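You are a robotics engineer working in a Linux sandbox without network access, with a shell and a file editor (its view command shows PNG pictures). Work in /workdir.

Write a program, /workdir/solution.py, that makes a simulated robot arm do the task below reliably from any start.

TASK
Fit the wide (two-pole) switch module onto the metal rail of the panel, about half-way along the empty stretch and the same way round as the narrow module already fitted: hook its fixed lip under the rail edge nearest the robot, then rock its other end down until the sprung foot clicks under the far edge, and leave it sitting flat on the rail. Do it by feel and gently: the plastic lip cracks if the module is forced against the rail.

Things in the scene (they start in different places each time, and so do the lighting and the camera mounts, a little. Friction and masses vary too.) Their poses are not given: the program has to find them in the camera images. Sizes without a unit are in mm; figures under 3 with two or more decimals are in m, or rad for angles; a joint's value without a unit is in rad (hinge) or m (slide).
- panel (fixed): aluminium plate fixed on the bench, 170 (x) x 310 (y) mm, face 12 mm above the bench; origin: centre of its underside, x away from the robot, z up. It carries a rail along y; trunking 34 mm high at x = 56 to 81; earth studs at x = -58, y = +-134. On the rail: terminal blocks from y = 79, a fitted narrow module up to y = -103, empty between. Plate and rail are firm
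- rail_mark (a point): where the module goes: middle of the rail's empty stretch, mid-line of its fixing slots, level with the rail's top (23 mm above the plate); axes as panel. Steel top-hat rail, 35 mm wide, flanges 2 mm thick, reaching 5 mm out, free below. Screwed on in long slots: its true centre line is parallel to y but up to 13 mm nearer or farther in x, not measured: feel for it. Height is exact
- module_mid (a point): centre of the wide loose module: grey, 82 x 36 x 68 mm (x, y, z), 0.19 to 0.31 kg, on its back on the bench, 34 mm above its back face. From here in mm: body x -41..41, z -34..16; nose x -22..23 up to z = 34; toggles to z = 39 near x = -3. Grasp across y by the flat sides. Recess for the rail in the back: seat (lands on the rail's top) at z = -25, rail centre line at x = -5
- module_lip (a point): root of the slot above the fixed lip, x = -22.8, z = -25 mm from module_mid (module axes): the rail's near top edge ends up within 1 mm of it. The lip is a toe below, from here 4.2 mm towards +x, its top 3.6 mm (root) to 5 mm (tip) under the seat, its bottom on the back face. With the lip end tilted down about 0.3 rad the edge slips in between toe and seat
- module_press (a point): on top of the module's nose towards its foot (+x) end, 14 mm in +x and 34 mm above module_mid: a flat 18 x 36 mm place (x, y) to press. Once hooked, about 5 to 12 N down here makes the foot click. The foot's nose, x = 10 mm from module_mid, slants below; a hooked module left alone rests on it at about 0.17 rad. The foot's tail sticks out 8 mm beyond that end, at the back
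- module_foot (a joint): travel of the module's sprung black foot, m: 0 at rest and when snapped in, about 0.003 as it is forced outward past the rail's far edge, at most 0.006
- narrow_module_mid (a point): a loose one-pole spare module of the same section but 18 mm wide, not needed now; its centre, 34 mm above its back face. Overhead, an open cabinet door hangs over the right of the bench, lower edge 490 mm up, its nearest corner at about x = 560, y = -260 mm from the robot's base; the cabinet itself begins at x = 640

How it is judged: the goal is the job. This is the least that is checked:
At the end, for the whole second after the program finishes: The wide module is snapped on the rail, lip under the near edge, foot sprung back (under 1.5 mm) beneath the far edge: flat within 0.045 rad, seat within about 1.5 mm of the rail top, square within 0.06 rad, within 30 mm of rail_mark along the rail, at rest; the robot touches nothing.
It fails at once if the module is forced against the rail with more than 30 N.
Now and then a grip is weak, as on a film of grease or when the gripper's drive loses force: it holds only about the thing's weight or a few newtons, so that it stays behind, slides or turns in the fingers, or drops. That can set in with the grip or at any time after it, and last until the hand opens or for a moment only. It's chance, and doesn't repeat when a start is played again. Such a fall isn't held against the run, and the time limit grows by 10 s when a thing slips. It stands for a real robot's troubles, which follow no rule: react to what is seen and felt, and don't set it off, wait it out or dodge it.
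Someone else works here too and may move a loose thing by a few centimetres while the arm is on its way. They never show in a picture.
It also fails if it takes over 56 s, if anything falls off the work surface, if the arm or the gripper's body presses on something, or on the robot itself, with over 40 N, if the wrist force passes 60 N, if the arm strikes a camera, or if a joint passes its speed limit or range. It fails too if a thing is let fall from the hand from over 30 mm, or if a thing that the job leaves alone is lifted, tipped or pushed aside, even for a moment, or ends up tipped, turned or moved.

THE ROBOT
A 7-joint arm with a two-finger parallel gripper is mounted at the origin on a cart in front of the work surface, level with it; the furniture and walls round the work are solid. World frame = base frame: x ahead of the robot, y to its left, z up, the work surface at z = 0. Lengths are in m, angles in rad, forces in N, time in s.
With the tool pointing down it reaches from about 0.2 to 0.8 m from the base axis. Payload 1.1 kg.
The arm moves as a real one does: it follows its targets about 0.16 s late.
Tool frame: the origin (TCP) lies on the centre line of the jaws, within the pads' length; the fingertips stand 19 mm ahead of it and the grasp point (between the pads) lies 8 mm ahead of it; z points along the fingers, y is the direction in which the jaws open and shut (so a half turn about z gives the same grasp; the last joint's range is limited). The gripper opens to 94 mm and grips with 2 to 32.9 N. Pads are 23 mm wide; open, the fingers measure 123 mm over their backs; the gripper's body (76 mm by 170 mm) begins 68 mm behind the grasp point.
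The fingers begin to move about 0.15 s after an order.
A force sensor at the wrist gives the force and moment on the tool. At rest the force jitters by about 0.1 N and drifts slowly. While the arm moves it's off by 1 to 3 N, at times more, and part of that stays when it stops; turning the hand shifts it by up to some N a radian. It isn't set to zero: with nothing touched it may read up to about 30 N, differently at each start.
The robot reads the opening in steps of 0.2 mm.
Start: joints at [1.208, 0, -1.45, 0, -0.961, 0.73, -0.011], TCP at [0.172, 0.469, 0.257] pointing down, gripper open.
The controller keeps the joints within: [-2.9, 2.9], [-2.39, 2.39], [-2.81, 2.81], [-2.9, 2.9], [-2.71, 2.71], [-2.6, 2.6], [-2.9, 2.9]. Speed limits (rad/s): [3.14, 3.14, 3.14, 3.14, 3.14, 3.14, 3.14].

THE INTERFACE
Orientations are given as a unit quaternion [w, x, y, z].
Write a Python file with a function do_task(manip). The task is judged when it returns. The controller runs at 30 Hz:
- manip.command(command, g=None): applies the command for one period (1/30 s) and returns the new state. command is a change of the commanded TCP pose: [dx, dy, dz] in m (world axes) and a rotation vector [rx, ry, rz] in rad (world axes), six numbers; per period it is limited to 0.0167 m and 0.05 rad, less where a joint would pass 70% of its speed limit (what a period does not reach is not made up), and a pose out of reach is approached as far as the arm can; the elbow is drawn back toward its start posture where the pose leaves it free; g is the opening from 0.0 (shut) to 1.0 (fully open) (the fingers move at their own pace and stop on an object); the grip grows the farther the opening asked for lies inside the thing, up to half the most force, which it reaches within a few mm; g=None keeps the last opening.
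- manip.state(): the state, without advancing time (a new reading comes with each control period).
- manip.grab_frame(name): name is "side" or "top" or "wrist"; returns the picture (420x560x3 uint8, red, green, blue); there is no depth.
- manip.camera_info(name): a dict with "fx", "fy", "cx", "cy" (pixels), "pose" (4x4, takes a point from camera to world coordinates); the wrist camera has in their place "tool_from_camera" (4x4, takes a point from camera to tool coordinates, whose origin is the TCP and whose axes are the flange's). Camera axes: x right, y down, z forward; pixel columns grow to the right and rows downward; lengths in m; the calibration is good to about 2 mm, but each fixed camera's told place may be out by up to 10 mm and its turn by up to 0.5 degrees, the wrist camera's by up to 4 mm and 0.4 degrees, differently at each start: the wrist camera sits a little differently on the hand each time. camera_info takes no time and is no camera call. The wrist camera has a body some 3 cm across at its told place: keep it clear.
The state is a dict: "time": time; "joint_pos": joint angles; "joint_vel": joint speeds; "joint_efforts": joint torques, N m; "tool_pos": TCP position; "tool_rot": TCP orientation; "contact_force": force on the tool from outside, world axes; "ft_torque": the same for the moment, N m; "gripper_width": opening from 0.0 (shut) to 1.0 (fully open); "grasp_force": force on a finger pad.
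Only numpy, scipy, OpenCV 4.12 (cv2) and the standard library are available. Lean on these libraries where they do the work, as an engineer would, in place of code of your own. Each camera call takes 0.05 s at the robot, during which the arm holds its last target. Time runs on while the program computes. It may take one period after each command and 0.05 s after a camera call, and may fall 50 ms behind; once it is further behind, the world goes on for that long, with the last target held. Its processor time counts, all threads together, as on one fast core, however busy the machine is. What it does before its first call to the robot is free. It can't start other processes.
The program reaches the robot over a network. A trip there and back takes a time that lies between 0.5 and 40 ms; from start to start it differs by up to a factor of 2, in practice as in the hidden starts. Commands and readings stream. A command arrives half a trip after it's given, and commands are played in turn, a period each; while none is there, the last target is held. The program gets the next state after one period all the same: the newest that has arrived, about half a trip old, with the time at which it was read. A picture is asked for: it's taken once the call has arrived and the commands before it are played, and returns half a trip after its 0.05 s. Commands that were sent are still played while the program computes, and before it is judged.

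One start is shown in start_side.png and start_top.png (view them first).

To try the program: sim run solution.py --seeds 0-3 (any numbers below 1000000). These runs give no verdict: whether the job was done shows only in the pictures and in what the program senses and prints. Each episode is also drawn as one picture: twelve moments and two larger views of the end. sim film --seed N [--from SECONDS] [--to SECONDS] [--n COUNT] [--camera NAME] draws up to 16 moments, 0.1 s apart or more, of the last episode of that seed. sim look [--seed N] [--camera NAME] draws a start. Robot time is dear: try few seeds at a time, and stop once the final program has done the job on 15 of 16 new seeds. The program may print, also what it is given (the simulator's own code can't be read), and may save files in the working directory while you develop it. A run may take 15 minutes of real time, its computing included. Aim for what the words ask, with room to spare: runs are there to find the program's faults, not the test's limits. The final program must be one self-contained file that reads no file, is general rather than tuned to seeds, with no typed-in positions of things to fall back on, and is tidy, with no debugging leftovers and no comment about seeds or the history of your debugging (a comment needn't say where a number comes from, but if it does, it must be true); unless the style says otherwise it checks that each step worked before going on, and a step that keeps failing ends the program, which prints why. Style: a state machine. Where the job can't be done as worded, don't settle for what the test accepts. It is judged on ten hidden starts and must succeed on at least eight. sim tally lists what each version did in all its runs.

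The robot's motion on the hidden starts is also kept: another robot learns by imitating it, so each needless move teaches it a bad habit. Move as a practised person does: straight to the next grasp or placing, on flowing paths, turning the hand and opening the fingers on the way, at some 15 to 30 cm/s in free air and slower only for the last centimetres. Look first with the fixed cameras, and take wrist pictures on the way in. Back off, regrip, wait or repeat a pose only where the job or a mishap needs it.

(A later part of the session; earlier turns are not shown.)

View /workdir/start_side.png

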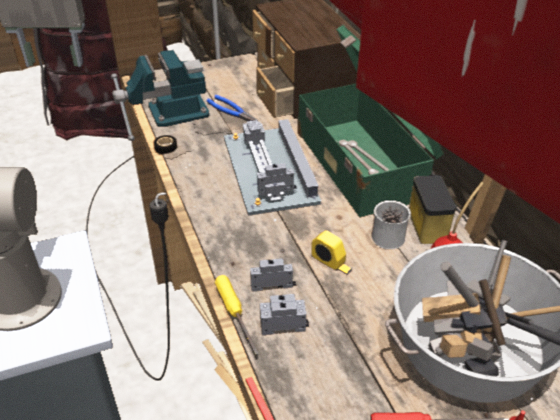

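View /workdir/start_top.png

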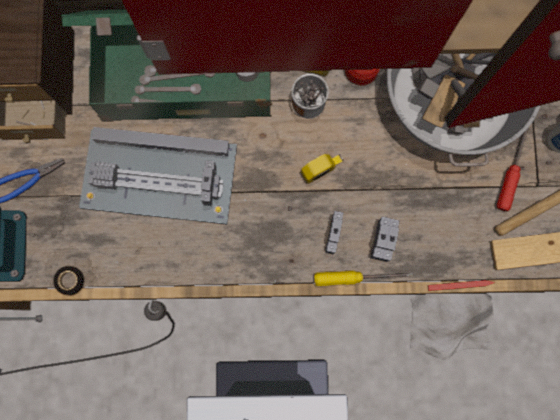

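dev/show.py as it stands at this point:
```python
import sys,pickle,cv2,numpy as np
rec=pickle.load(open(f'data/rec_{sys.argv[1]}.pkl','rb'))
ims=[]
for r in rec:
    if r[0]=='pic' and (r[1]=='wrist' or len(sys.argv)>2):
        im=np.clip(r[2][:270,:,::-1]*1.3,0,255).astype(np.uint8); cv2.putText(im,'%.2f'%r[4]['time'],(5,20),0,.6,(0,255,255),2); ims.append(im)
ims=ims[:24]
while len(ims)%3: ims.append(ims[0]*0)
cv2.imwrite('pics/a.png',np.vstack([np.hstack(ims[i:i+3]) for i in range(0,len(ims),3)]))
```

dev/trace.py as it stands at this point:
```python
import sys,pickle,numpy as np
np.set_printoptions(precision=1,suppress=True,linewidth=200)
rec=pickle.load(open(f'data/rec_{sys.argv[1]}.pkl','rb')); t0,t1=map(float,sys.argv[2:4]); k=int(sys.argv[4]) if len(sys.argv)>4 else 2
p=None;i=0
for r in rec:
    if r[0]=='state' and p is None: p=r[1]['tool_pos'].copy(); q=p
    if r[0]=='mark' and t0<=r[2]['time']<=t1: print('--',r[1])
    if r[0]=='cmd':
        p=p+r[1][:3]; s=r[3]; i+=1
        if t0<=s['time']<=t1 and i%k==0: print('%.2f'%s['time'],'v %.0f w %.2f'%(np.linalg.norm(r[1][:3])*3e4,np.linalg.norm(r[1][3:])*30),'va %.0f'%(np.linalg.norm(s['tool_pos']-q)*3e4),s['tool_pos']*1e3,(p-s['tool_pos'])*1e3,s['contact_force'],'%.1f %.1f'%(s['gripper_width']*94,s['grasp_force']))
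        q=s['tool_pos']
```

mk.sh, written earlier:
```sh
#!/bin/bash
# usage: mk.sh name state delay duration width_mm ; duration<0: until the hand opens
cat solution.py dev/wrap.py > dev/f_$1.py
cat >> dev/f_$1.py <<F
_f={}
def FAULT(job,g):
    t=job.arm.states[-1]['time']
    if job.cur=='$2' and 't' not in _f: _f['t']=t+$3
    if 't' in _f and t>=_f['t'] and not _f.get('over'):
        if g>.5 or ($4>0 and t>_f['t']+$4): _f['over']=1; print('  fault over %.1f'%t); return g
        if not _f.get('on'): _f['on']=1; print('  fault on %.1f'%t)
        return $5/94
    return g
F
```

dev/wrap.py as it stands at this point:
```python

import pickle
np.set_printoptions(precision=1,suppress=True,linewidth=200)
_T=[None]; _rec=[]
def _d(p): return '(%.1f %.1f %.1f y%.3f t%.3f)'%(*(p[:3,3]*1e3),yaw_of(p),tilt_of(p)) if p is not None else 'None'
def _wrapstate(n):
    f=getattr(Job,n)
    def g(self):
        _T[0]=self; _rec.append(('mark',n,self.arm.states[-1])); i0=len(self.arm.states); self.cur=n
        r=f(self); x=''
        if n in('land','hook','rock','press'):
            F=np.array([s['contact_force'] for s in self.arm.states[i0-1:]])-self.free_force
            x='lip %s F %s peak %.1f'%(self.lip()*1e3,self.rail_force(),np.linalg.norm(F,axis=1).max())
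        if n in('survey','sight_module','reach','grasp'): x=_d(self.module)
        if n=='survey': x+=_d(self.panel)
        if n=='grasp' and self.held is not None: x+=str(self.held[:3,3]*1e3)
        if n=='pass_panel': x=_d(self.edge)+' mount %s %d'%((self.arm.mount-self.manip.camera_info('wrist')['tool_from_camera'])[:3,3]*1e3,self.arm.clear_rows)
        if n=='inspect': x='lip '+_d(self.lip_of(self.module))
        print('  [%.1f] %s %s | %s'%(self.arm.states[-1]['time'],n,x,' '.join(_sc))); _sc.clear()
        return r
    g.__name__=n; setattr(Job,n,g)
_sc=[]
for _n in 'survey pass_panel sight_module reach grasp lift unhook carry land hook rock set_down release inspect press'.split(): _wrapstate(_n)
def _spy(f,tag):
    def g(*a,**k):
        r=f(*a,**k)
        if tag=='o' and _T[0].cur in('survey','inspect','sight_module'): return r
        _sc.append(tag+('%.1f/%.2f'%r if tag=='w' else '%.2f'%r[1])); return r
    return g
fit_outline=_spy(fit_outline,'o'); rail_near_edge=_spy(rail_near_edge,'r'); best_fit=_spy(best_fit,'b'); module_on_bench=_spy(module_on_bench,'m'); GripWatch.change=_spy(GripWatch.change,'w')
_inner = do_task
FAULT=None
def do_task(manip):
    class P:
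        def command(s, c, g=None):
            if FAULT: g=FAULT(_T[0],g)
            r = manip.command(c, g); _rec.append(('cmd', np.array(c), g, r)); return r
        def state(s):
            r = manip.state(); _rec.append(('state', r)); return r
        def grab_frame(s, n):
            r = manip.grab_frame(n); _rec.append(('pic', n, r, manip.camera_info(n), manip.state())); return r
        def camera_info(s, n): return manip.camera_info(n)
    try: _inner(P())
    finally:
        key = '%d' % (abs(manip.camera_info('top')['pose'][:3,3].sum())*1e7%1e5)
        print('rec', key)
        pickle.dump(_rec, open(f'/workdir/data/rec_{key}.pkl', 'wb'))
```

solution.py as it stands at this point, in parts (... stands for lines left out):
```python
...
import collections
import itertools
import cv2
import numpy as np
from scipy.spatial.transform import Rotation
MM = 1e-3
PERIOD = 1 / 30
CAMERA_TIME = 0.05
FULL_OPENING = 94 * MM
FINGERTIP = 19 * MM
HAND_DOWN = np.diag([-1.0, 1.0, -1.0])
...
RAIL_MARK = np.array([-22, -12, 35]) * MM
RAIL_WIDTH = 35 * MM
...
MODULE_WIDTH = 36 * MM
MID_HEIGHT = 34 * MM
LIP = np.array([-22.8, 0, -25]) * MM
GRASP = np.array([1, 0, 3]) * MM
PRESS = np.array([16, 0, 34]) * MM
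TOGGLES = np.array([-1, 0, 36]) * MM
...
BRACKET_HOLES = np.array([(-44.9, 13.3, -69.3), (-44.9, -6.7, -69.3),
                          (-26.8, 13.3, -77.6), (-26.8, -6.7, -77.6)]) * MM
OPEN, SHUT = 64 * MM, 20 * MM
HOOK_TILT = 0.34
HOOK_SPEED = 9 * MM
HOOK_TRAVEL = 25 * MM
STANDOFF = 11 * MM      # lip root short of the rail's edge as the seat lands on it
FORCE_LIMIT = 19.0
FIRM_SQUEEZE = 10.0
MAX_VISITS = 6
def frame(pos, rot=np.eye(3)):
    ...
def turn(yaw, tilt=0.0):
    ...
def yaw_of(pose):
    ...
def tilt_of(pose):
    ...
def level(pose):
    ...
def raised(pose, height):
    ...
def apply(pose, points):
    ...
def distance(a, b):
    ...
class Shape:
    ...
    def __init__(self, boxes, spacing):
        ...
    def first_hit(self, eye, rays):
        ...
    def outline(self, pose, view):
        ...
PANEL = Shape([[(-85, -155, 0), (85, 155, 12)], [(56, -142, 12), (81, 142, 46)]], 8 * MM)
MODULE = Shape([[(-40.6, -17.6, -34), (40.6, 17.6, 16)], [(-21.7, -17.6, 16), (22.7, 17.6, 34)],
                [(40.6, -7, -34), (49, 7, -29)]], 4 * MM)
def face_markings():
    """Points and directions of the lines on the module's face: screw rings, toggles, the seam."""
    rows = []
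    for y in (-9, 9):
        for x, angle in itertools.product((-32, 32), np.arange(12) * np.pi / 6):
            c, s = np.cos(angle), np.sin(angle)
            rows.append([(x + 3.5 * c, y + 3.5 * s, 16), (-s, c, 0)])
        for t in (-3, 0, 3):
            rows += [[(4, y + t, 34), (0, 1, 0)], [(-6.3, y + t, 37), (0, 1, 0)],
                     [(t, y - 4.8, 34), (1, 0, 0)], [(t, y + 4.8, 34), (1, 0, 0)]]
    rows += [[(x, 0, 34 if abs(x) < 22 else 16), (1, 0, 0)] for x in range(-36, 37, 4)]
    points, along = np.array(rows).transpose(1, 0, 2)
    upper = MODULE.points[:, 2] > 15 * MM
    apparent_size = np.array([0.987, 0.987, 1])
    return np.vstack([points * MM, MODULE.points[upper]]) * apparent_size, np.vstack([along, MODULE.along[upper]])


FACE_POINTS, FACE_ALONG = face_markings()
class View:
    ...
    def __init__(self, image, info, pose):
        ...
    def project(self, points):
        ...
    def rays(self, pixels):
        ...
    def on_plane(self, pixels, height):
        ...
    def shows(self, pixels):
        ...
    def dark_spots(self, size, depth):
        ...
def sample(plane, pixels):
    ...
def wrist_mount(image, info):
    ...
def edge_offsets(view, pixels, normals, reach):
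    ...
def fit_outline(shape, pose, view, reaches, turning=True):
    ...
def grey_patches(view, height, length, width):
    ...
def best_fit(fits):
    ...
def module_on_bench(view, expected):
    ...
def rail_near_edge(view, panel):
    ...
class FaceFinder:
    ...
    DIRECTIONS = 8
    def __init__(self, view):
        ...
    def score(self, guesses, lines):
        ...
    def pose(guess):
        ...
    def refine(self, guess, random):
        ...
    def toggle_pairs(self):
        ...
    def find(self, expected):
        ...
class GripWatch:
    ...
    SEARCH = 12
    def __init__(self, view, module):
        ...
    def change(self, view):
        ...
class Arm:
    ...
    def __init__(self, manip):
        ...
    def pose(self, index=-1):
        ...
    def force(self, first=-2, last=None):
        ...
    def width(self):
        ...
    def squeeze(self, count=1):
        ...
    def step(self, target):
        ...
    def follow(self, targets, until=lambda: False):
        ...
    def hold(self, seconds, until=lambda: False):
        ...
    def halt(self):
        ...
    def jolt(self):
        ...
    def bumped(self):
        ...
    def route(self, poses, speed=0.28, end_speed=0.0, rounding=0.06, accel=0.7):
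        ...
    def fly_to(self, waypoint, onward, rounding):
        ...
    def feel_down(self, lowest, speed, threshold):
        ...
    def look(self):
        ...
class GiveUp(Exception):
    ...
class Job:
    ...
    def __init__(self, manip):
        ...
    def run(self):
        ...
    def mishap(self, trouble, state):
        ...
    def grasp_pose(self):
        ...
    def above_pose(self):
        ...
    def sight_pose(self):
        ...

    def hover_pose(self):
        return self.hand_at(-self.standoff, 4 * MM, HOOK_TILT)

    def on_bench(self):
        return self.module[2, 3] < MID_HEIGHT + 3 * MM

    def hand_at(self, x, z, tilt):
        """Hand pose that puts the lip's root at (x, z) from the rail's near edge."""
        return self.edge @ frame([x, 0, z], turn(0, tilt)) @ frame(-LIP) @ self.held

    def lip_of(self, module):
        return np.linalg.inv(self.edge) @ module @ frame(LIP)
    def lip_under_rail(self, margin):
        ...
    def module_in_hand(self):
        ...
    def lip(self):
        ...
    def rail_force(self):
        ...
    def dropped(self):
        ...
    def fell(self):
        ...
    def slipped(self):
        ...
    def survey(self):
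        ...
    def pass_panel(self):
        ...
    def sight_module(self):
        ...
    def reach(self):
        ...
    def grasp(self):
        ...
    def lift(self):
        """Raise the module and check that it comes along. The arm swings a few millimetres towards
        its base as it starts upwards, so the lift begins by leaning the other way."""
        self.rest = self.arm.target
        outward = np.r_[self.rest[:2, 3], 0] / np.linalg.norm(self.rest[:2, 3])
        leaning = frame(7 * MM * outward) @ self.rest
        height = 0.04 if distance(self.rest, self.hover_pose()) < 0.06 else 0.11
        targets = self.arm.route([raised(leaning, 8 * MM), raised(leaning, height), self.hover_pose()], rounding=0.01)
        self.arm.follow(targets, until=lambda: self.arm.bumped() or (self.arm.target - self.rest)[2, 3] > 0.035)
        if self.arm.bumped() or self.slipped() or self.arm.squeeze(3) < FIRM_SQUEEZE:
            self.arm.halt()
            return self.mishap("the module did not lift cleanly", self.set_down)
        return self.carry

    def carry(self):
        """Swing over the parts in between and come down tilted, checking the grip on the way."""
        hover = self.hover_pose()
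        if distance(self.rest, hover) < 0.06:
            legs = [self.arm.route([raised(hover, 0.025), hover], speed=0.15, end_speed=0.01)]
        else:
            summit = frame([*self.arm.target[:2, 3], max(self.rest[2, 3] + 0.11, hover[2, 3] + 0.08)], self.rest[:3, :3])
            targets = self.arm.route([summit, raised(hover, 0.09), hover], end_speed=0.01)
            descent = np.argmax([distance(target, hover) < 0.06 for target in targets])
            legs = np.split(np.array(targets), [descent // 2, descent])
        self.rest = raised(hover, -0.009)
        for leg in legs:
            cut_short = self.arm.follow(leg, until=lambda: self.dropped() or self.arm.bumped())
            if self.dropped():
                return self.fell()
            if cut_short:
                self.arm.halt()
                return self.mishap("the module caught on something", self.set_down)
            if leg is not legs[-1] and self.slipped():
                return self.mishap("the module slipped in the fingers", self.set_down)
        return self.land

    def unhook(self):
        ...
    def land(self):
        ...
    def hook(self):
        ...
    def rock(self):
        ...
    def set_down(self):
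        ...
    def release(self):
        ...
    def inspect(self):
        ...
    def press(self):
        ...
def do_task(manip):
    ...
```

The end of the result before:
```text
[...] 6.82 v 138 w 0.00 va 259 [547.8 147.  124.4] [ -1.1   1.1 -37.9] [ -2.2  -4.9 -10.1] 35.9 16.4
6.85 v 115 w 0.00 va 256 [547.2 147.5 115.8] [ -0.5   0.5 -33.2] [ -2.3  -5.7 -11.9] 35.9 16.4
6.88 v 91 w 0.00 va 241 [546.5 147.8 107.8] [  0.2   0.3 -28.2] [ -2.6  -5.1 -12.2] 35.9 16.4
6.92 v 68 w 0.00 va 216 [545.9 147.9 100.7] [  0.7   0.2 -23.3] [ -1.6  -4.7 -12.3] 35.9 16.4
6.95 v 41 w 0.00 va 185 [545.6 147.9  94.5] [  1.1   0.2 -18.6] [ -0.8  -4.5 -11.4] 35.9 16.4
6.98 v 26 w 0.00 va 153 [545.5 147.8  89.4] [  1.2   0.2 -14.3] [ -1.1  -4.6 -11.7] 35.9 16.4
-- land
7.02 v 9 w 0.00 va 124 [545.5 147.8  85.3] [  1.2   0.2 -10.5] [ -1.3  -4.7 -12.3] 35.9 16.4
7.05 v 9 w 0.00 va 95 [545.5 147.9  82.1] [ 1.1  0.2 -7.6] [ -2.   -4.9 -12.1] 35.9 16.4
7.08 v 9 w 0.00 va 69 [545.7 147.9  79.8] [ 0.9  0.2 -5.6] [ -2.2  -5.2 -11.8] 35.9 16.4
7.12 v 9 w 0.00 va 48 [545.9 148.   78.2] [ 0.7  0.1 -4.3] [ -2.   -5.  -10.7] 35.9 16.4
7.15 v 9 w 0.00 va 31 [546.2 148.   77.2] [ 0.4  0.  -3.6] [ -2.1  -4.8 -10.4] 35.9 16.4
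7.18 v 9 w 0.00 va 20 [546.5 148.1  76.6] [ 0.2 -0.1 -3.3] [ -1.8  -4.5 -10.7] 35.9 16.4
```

```bash
cd /workdir; python3 - <<'E'
s=open('solution.py').read()
def rep(a,b):
    global s
    assert s.count(a)==1,a
    s=s.replace(a,b)
rep("0.987, 0.987","0.991, 0.991")
rep("""        self.arm.follow(targets, until=lambda: self.arm.bumped() or (self.arm.target - self.rest)[2, 3] > 0.035)
        if self.arm.bumped() or self.slipped() or self.arm.squeeze(3) < FIRM_SQUEEZE:
""","""        rise = list(itertools.takewhile(lambda target: (target - self.rest)[2, 3] < 0.042, targets))
        resting_force = self.arm.force()

        def snagged():
            change = self.arm.force() - resting_force
            return change[2] < -13 or np.hypot(*change[:2]) > 12

        if self.arm.follow(rise, until=snagged) or self.slipped() or self.arm.squeeze(3) < FIRM_SQUEEZE:
""")
rep("height = 0.04 if distance(self.rest, self.hover_pose()) < 0.06 else 0.11\n        targets = self.arm.route([raised(leaning, 8 * MM), raised(leaning, height), self.hover_pose()], rounding=0.01)",
    "height = 0.035 if self.by_the_mark() else 0.11\n        targets = self.arm.route([raised(leaning, 8 * MM), raised(leaning, height)], rounding=0.01)")
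rep("        if distance(self.rest, hover) < 0.06:\n","        if self.by_the_mark():\n")
rep("""    def hand_at(self""","""    def by_the_mark(self):
        return distance(self.rest, self.hover_pose()) < 0.05

    def hand_at(self""")
open('solution.py','w').write(s)
w=open('dev/wrap.py').read()
w=w.replace("r = manip.command(c, g); _rec","r = _spoof(manip.command(c, g)); _rec").replace("r = manip.state(); _rec","r = _spoof(manip.state()); _rec")
w=w.replace("FAULT=None","""FAULT=None
_f={}
def _spoof(r):
    if _f.get('on') and not _f.get('over') and r['gripper_width']*94>34: r=dict(r); r['grasp_force']=16.4
    return r""")
open('dev/wrap.py','w').write(w)
E
dev/mk.sh E lift 0 -1 36.8; dev/mk.sh F carry 0.4 0.12 36.8; dev/mk.sh C rock 0.1 -1 36.6; dev/mk.sh G carry 1.65 0.6 37.5; 
(sim run dev/f_E.py --seeds 30; sim run dev/f_F.py --seeds 31; sim run dev/f_C.py --seeds 32; sim run dev/f_G.py --seeds 33) > out3.txt; cat out3.txt; sim tally | tail -5
```

```text
seed 30: ran (20.12 s, 0.86 s of it while the program computed)
  peaks (forces smoothed over 0.04 s; joint_speed as a share of its limit): {'wrist_N': 4.75, 'joint_speed': 0.23}
  printed:
      [0.0] survey (472.7 -263.8 34.0 y0.068 t0.000)(569.0 177.3 0.0 y0.035 t0.000) | b0.99 b0.98
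      [2.0] pass_panel (548.3 174.0 35.0 y0.038 t0.000) mount [-2.8  1.  -1.8] 220 | o0.86 r0.23
      [4.1] sight_module (482.2 -256.1 34.0 y0.087 t0.000) | m0.97
      [4.5] reach (482.2 -256.1 34.0 y0.087 t0.000) | 
      [5.0] grasp (481.1 -255.1 34.0 y0.087 t0.000)[2.7 0.  4.8] | o0.92
      fault on 5.0
      [5.4] lift  | w0.0/0.97
    6.5 s: the module slipped in the fingers; next: set_down
      [6.5] carry  | w12.1/0.40
      [11.7] set_down  | 
      fault over 11.7
      [12.0] release  | 
    13.2 s: the module is not to be seen face up; next: inspect
      [13.2] inspect lip (-11.0 0.0 -5.0 y0.000 t0.340) | b0.12 m0.12 b0.27
    14.2 s: the module is not to be seen face up; next: inspect
      [14.2] inspect lip (-11.0 0.0 -5.0 y0.000 t0.340) | b0.38 m0.38 b0.31
    15.3 s: the module is not to be seen face up; next: inspect
      [15.3] inspect lip (-11.0 0.0 -5.0 y0.000 t0.340) | b0.42 m0.42 b0.29
    16.5 s: the module is not to be seen face up; next: inspect
      [16.5] inspect lip (-11.0 0.0 -5.0 y0.000 t0.340) | b0.12 m0.12 b0.25
    17.6 s: the module is not to be seen face up; next: inspect
      [17.6] inspect lip (-11.0 0.0 -5.0 y0.000 t0.340) | b0.37 m0.37 b0.22
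    18.7 s: the module is not to be seen face up; next: inspect
      [18.7] inspect lip (-11.0 0.0 -5.0 y0.000 t0.340) | b0.38 m0.38 b0.30
    Stopped: 'inspect' keeps failing; last trouble: the module is not to be seen face up
    rec 87315
seed 30 drawn, picture: /workdir/pics/film_23_30.png
1 run
seed 31: ran (19.93 s, 0.24 s of it while the program computed)
  peaks (forces smoothed over 0.04 s; joint_speed as a share of its limit): {'wrist_N': 12.14, 'joint_speed': 0.25}; upsets: ['module was moved 18 mm at 2.7 s']
  printed:
      [0.0] survey (496.3 -129.7 34.0 y0.288 t0.000)(619.0 150.0 0.0 y-0.011 t0.000) | b1.00 b1.00
      [2.2] pass_panel (569.2 132.7 35.0 y-0.011 t0.000) mount [3.2 3.6 0.6] 199 | o0.77 r0.25
    3.3 s: the module is not where it was seen; next: inspect
      [3.3] sight_module (496.3 -129.7 34.0 y0.288 t0.000) | b0.53 m0.53
    4.2 s: the module is loose; next: reach
      [4.2] inspect lip (-105.4 -252.1 -26.0 y0.303 t0.000) | b1.00 m1.00
      [5.3] reach (482.9 -111.7 34.0 y0.292 t0.000) | 
      [5.8] grasp (482.7 -110.7 34.0 y0.292 t0.000)[1.9 0.  4.6] | o0.89
      [6.2] lift  | w0.0/0.95
      fault on 6.6
      fault over 6.7
    6.9 s: the module slipped in the fingers; next: set_down
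      [6.9] carry  | w2.8/0.32
    7.0 s: the module fell out of the fingers; next: release
      [7.0] set_down  | 
      [7.0] release  | 
    8.2 s: the module is loose; next: reach
      [8.2] inspect lip (-38.1 -179.2 -26.0 y-0.184 t0.000) | b1.00 m1.00
      [9.6] reach (551.5 -50.5 34.0 y-0.195 t0.000) | 
      [10.1] grasp (552.8 -49.7 34.0 y-0.195 t0.000)[0.5 0.  4.8] | o1.00
      [10.5] lift  | w0.0/0.97
      [12.1] carry  | w0.0/0.95 w0.0/0.84
      [13.4] land lip [-10.6  -4.7] F [-2.4  5.5] peak 6.7 | 
      [15.2] hook lip [-0.   0.6] F [-5.2 -1.4] peak 8.4 | w0.0/0.81
      [16.9] rock lip [ 1.8 -0.2] F [-6.5 12.1] peak 14.2 | 
      [17.2] release  | 
      [18.4] inspect lip (0.1 1.8 -0.1 y0.002 t0.000) | b0.01 m0.01 b0.74
    Done: the module is snapped on the rail.
    rec 53001
seed 31 drawn, picture: /workdir/pics/film_24_31.png
1 run
seed 32: ran (20.1 s, 0.31 s of it while the program computed)
  peaks (forces smoothed over 0.04 s; joint_speed as a share of its limit): {'wrist_N': 17.17, 'joint_speed': 0.25}
  printed:
      [0.0] survey (467.0 -223.0 34.0 y0.009 t0.000)(578.7 215.7 0.0 y-0.062 t0.000) | b0.98 b1.00
      [2.0] pass_panel (540.1 187.6 35.0 y-0.063 t0.000) mount [1.  0.4 2.2] 211 | o0.82 r0.11
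      [4.0] sight_module (464.4 -236.5 34.0 y0.040 t0.000) | m0.82
      [4.5] reach (464.4 -236.5 34.0 y0.040 t0.000) | 
      [5.0] grasp (464.7 -235.9 34.0 y0.040 t0.000)[1.3 0.  4.8] | o1.00
      [5.3] lift  | w0.0/0.96
      [7.8] carry  | w0.0/0.95 w0.0/0.93
      [9.1] land lip [-10.7  -4.4] F [-2.7  6. ] peak 7.1 | 
      [10.8] hook lip [-0.6  1. ] F [-5.4 -1.3] peak 8.5 | w0.0/0.91
      fault on 10.9
      [12.4] rock lip [ 2.5 -4.4] F [-0.2  3.3] peak 6.3 | 
      fault over 12.4
      [12.7] release  | 
    13.9 s: the module is hooked but has not clicked; next: press
      [13.9] inspect lip (-0.2 2.0 0.2 y-0.002 t0.176) | b0.37 m0.37 b0.74
      [16.1] press lip [ 0.6 -0. ] F [-0.2  2.2] peak 2.4 | 
      [17.5] rock lip [2.8 0.2] F [-3.6 14.7] peak 17.5 | 
      [17.5] release  | 
      [18.6] inspect lip (-1.1 4.9 -0.1 y0.002 t-0.007) | b0.38 m0.38 b0.76
    Done: the module is snapped on the rail.
    rec 85282
seed 32 drawn, picture: /workdir/pics/film_25_32.png
1 run
seed 33: ran (19.29 s, 0.51 s of it while the program computed)
  peaks (forces smoothed over 0.04 s; joint_speed as a share of its limit): {'wrist_N': 9.41, 'joint_speed': 0.22}; upsets: ['module was moved 18 mm at 2.8 s']
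  printed:
      [0.0] survey (444.6 -125.8 34.0 y-0.278 t0.000)(588.5 197.5 0.0 y-0.086 t0.000) | b0.99 b1.00
      [2.0] pass_panel (548.1 189.2 35.0 y-0.084 t0.000) mount [ 4.9  1.1 -0.5] 190 | o0.89 r0.18
      [3.7] sight_module (463.2 -120.9 34.0 y-0.267 t0.000) | m0.88
      [4.2] reach (463.2 -120.9 34.0 y-0.267 t0.000) | 
      [4.7] grasp (463.0 -119.1 34.0 y-0.267 t0.000)[2.3 0.  4.7] | o1.00
      [5.1] lift  | w0.0/0.98
      fault on 6.8
      [7.2] carry  | w0.0/0.98 w0.0/0.95
      fault over 7.4
    7.7 s: the module slipped as it met the rail; next: release
      [7.7] land lip [-10.    3.8] F [-2.1  6.9] peak 8.4 | w13.0/0.25
      [8.0] release  | 
    9.2 s: the module is loose; next: reach
      [9.2] inspect lip (-27.0 1.8 -5.6 y0.011 t0.312) | b0.29 m0.29 b0.69
      [10.7] reach (535.3 192.2 60.2 y-0.073 t0.312) | 
      [11.2] grasp (535.3 192.2 60.2 y-0.073 t0.312)[1.2 0.  4.6] | o0.15
      [11.7] lift  | w0.0/1.00
      [12.1] carry  | 
      [12.9] land lip [-10.6   0.1] F [-2.1  5. ] peak 6.3 | 
      [14.2] hook lip [-2.3  1.2] F [-4.6 -0.7] peak 7.8 | w0.0/0.94
      [16.3] rock lip [ 0.6 -0. ] F [-2.5  8.3] peak 10.6 | 
      [16.6] release  | 
      [17.8] inspect lip (0.4 2.2 -0.0 y-0.002 t0.006) | b0.29 m0.29 b0.76
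    Done: the module is snapped on the rail.
    rec 50445
seed 33 drawn, picture: /workdir/pics/film_26_33.png
1 run
version 10, dev/f_E.py: 1 runs, on seeds 30; peak wrist force 5 N, highest fall 0 mm, largest shift of a thing to be left alone 0 mm
version 11, dev/f_F.py: 1 runs, on seeds 31; peak wrist force 12 N, highest fall 80 mm, largest shift of a thing to be left alone 0 mm
version 12, dev/f_C.py: 1 runs, on seeds 32; peak wrist force 17 N, highest fall 0 mm, largest shift of a thing to be left alone 0 mm
version 13, dev/f_G.py: 1 runs, on seeds 33; peak wrist force 9 N, highest fall 2 mm, largest shift of a thing to be left alone 0 mm
The program as it stands hasn't run.
```

```bash
cd /workdir; python3 dev/show.py 53001; cp pics/a.png pics/m.png; python3 dev/trace.py 50445 11 14.3 3
```

View /workdir/pics/m.png

View /workdir/pics/film_23_30.png

```text
11.04 v 0 w 0.00 va 5 [534.9 194.8  64.9] [ 0.5 -2.6 -1.5] [-0.4  1.3  5.5] 35.9 16.4
-- lift
11.22 v 11 w 0.00 va 18 [535.3 193.9  65. ] [ 0.3 -1.6 -1.3] [-2.8  1.6  9. ] 35.9 16.4
11.32 v 79 w 0.00 va 4 [535.5 193.5  65. ] [ 3.2 -0.1  3.2] [-3.9  2.1 10.6] 35.9 16.4
11.42 v 146 w 0.00 va 2 [535.7 193.3  65.1] [ 6.3  1.3 14.9] [-4.9  3.2 12.1] 35.9 16.4
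11.52 v 101 w 0.00 va 58 [536.7 192.3  67.7] [ 5.2  2.3 24.7] [0.3 0.8 2.3] 35.9 16.4
11.62 v 30 w 0.00 va 99 [539.3 191.8  76.3] [ 2.6  2.7 21.6] [0.3 1.  2.8] 35.9 16.4
-- carry
11.79 v 40 w 0.12 va 72 [542.2 193.9  93.4] [ 1.5 -0.6  5. ] [0.1 0.2 3.1] 35.9 16.4
11.89 v 103 w 0.15 va 20 [542.7 194.2  96.9] [ 5.3 -4.  -4. ] [0.1 0.  3.1] 35.9 16.4
11.99 v 100 w 0.03 va 37 [544.3 194.   97.7] [  5.3  -4.8 -16.1] [-0.3  0.2  2.6] 35.9 16.4
12.09 v 41 w 0.00 va 67 [551.  193.   97.1] [ -1.2  -3.9 -21.5] [0.3 0.6 3.6] 35.9 16.4
-- land
12.19 v 9 w 0.00 va 109 [551.5 191.1  88.1] [ -1.7  -2.1 -13.8] [0.8 0.8 3. ] 35.9 16.4
12.29 v 9 w 0.00 va 66 [549.9 189.8  79.8] [-0.1 -0.8 -6.4] [-0.3 -0.5  2.7] 35.9 16.4
12.39 v 9 w 0.00 va 21 [550.  189.6  76.5] [-0.1 -0.5 -4.1] [0.1 0.  3. ] 35.9 16.4
12.49 v 9 w 0.00 va 12 [550.3 189.6  75.2] [-0.5 -0.6 -3.6] [ 0.4 -0.   2.9] 35.9 16.4
12.59 v 9 w 0.00 va 13 [550.3 189.5  73.9] [-0.5 -0.5 -3.2] [0.5 0.4 3. ] 35.9 16.4
12.69 v 9 w 0.00 va 12 [550.2 189.4  72.7] [-0.4 -0.4 -2.9] [ 0.1 -0.2  2.7] 35.9 16.4
12.79 v 9 w 0.00 va 11 [550.1 189.3  71.6] [-0.3 -0.3 -2.7] [0.1 0.3 3.1] 35.9 16.4
12.89 v 84 w 0.00 va 2 [550.2 189.3  71. ] [-0.1  0.   0. ] [-2.2  0.2  8.7] 35.9 16.4
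-- hook
12.99 v 10 w 0.00 va 0 [550.2 189.3  71. ] [ 0.5 -0.4  1.5] [-3.  -0.2  9.8] 35.9 16.4
13.09 v 10 w 0.00 va 0 [550.2 189.3  71. ] [ 1.2 -0.4  2.1] [-2.8 -0.1  9.9] 35.9 16.4
13.19 v 10 w 0.00 va 1 [550.2 189.3  71. ] [ 1.9 -0.5  2.8] [-1.8  0.7  9.8] 35.9 16.4
13.29 v 9 w 0.00 va 12 [550.1 188.9  71.1] [ 2.8 -0.1  3.3] [-0.2  0.3  4. ] 35.9 16.4
13.39 v 9 w 0.00 va 24 [551.2 188.   72.3] [2.6 0.7 2.4] [ 0.3 -0.2  2.9] 35.9 16.4
13.49 v 9 w 0.00 va 22 [552.9 188.   73.8] [1.7 0.7 1.2] [0.4 0.2 3.1] 35.9 16.4
13.59 v 9 w 0.00 va 16 [554.4 188.   74.9] [1.1 0.6 0.3] [ 0.2 -0.5  2.9] 35.9 16.4
13.69 v 9 w 0.00 va 10 [555.5 188.   75.6] [ 0.9  0.5 -0.1] [0.7 0.2 2.3] 35.9 16.4
13.79 v 9 w 0.00 va 6 [555.9 188.4  75.6] [ 1.3  0.  -0. ] [ 0.5 -0.   1.6] 35.9 16.4
13.89 v 9 w 0.00 va 6 [556.4 188.4  75.6] [ 1.7 -0.1  0.1] [0.1 0.2 1.1] 35.9 16.4
13.99 v 9 w 0.00 va 5 [557.  188.4  75.6] [ 2.1 -0.1  0.2] [-0.8  0.5  1.2] 35.9 16.4
14.09 v 9 w 0.00 va 3 [557.2 188.4  75.6] [ 2.7 -0.2  0.5] [-3.3  0.7  2. ] 35.9 16.4
-- rock
14.27 v 9 w 0.24 va 2 [557.6 188.3  75.3] [ 1.3  0.  -1.7] [-5.6  0.8  2.7] 35.9 16.4
```

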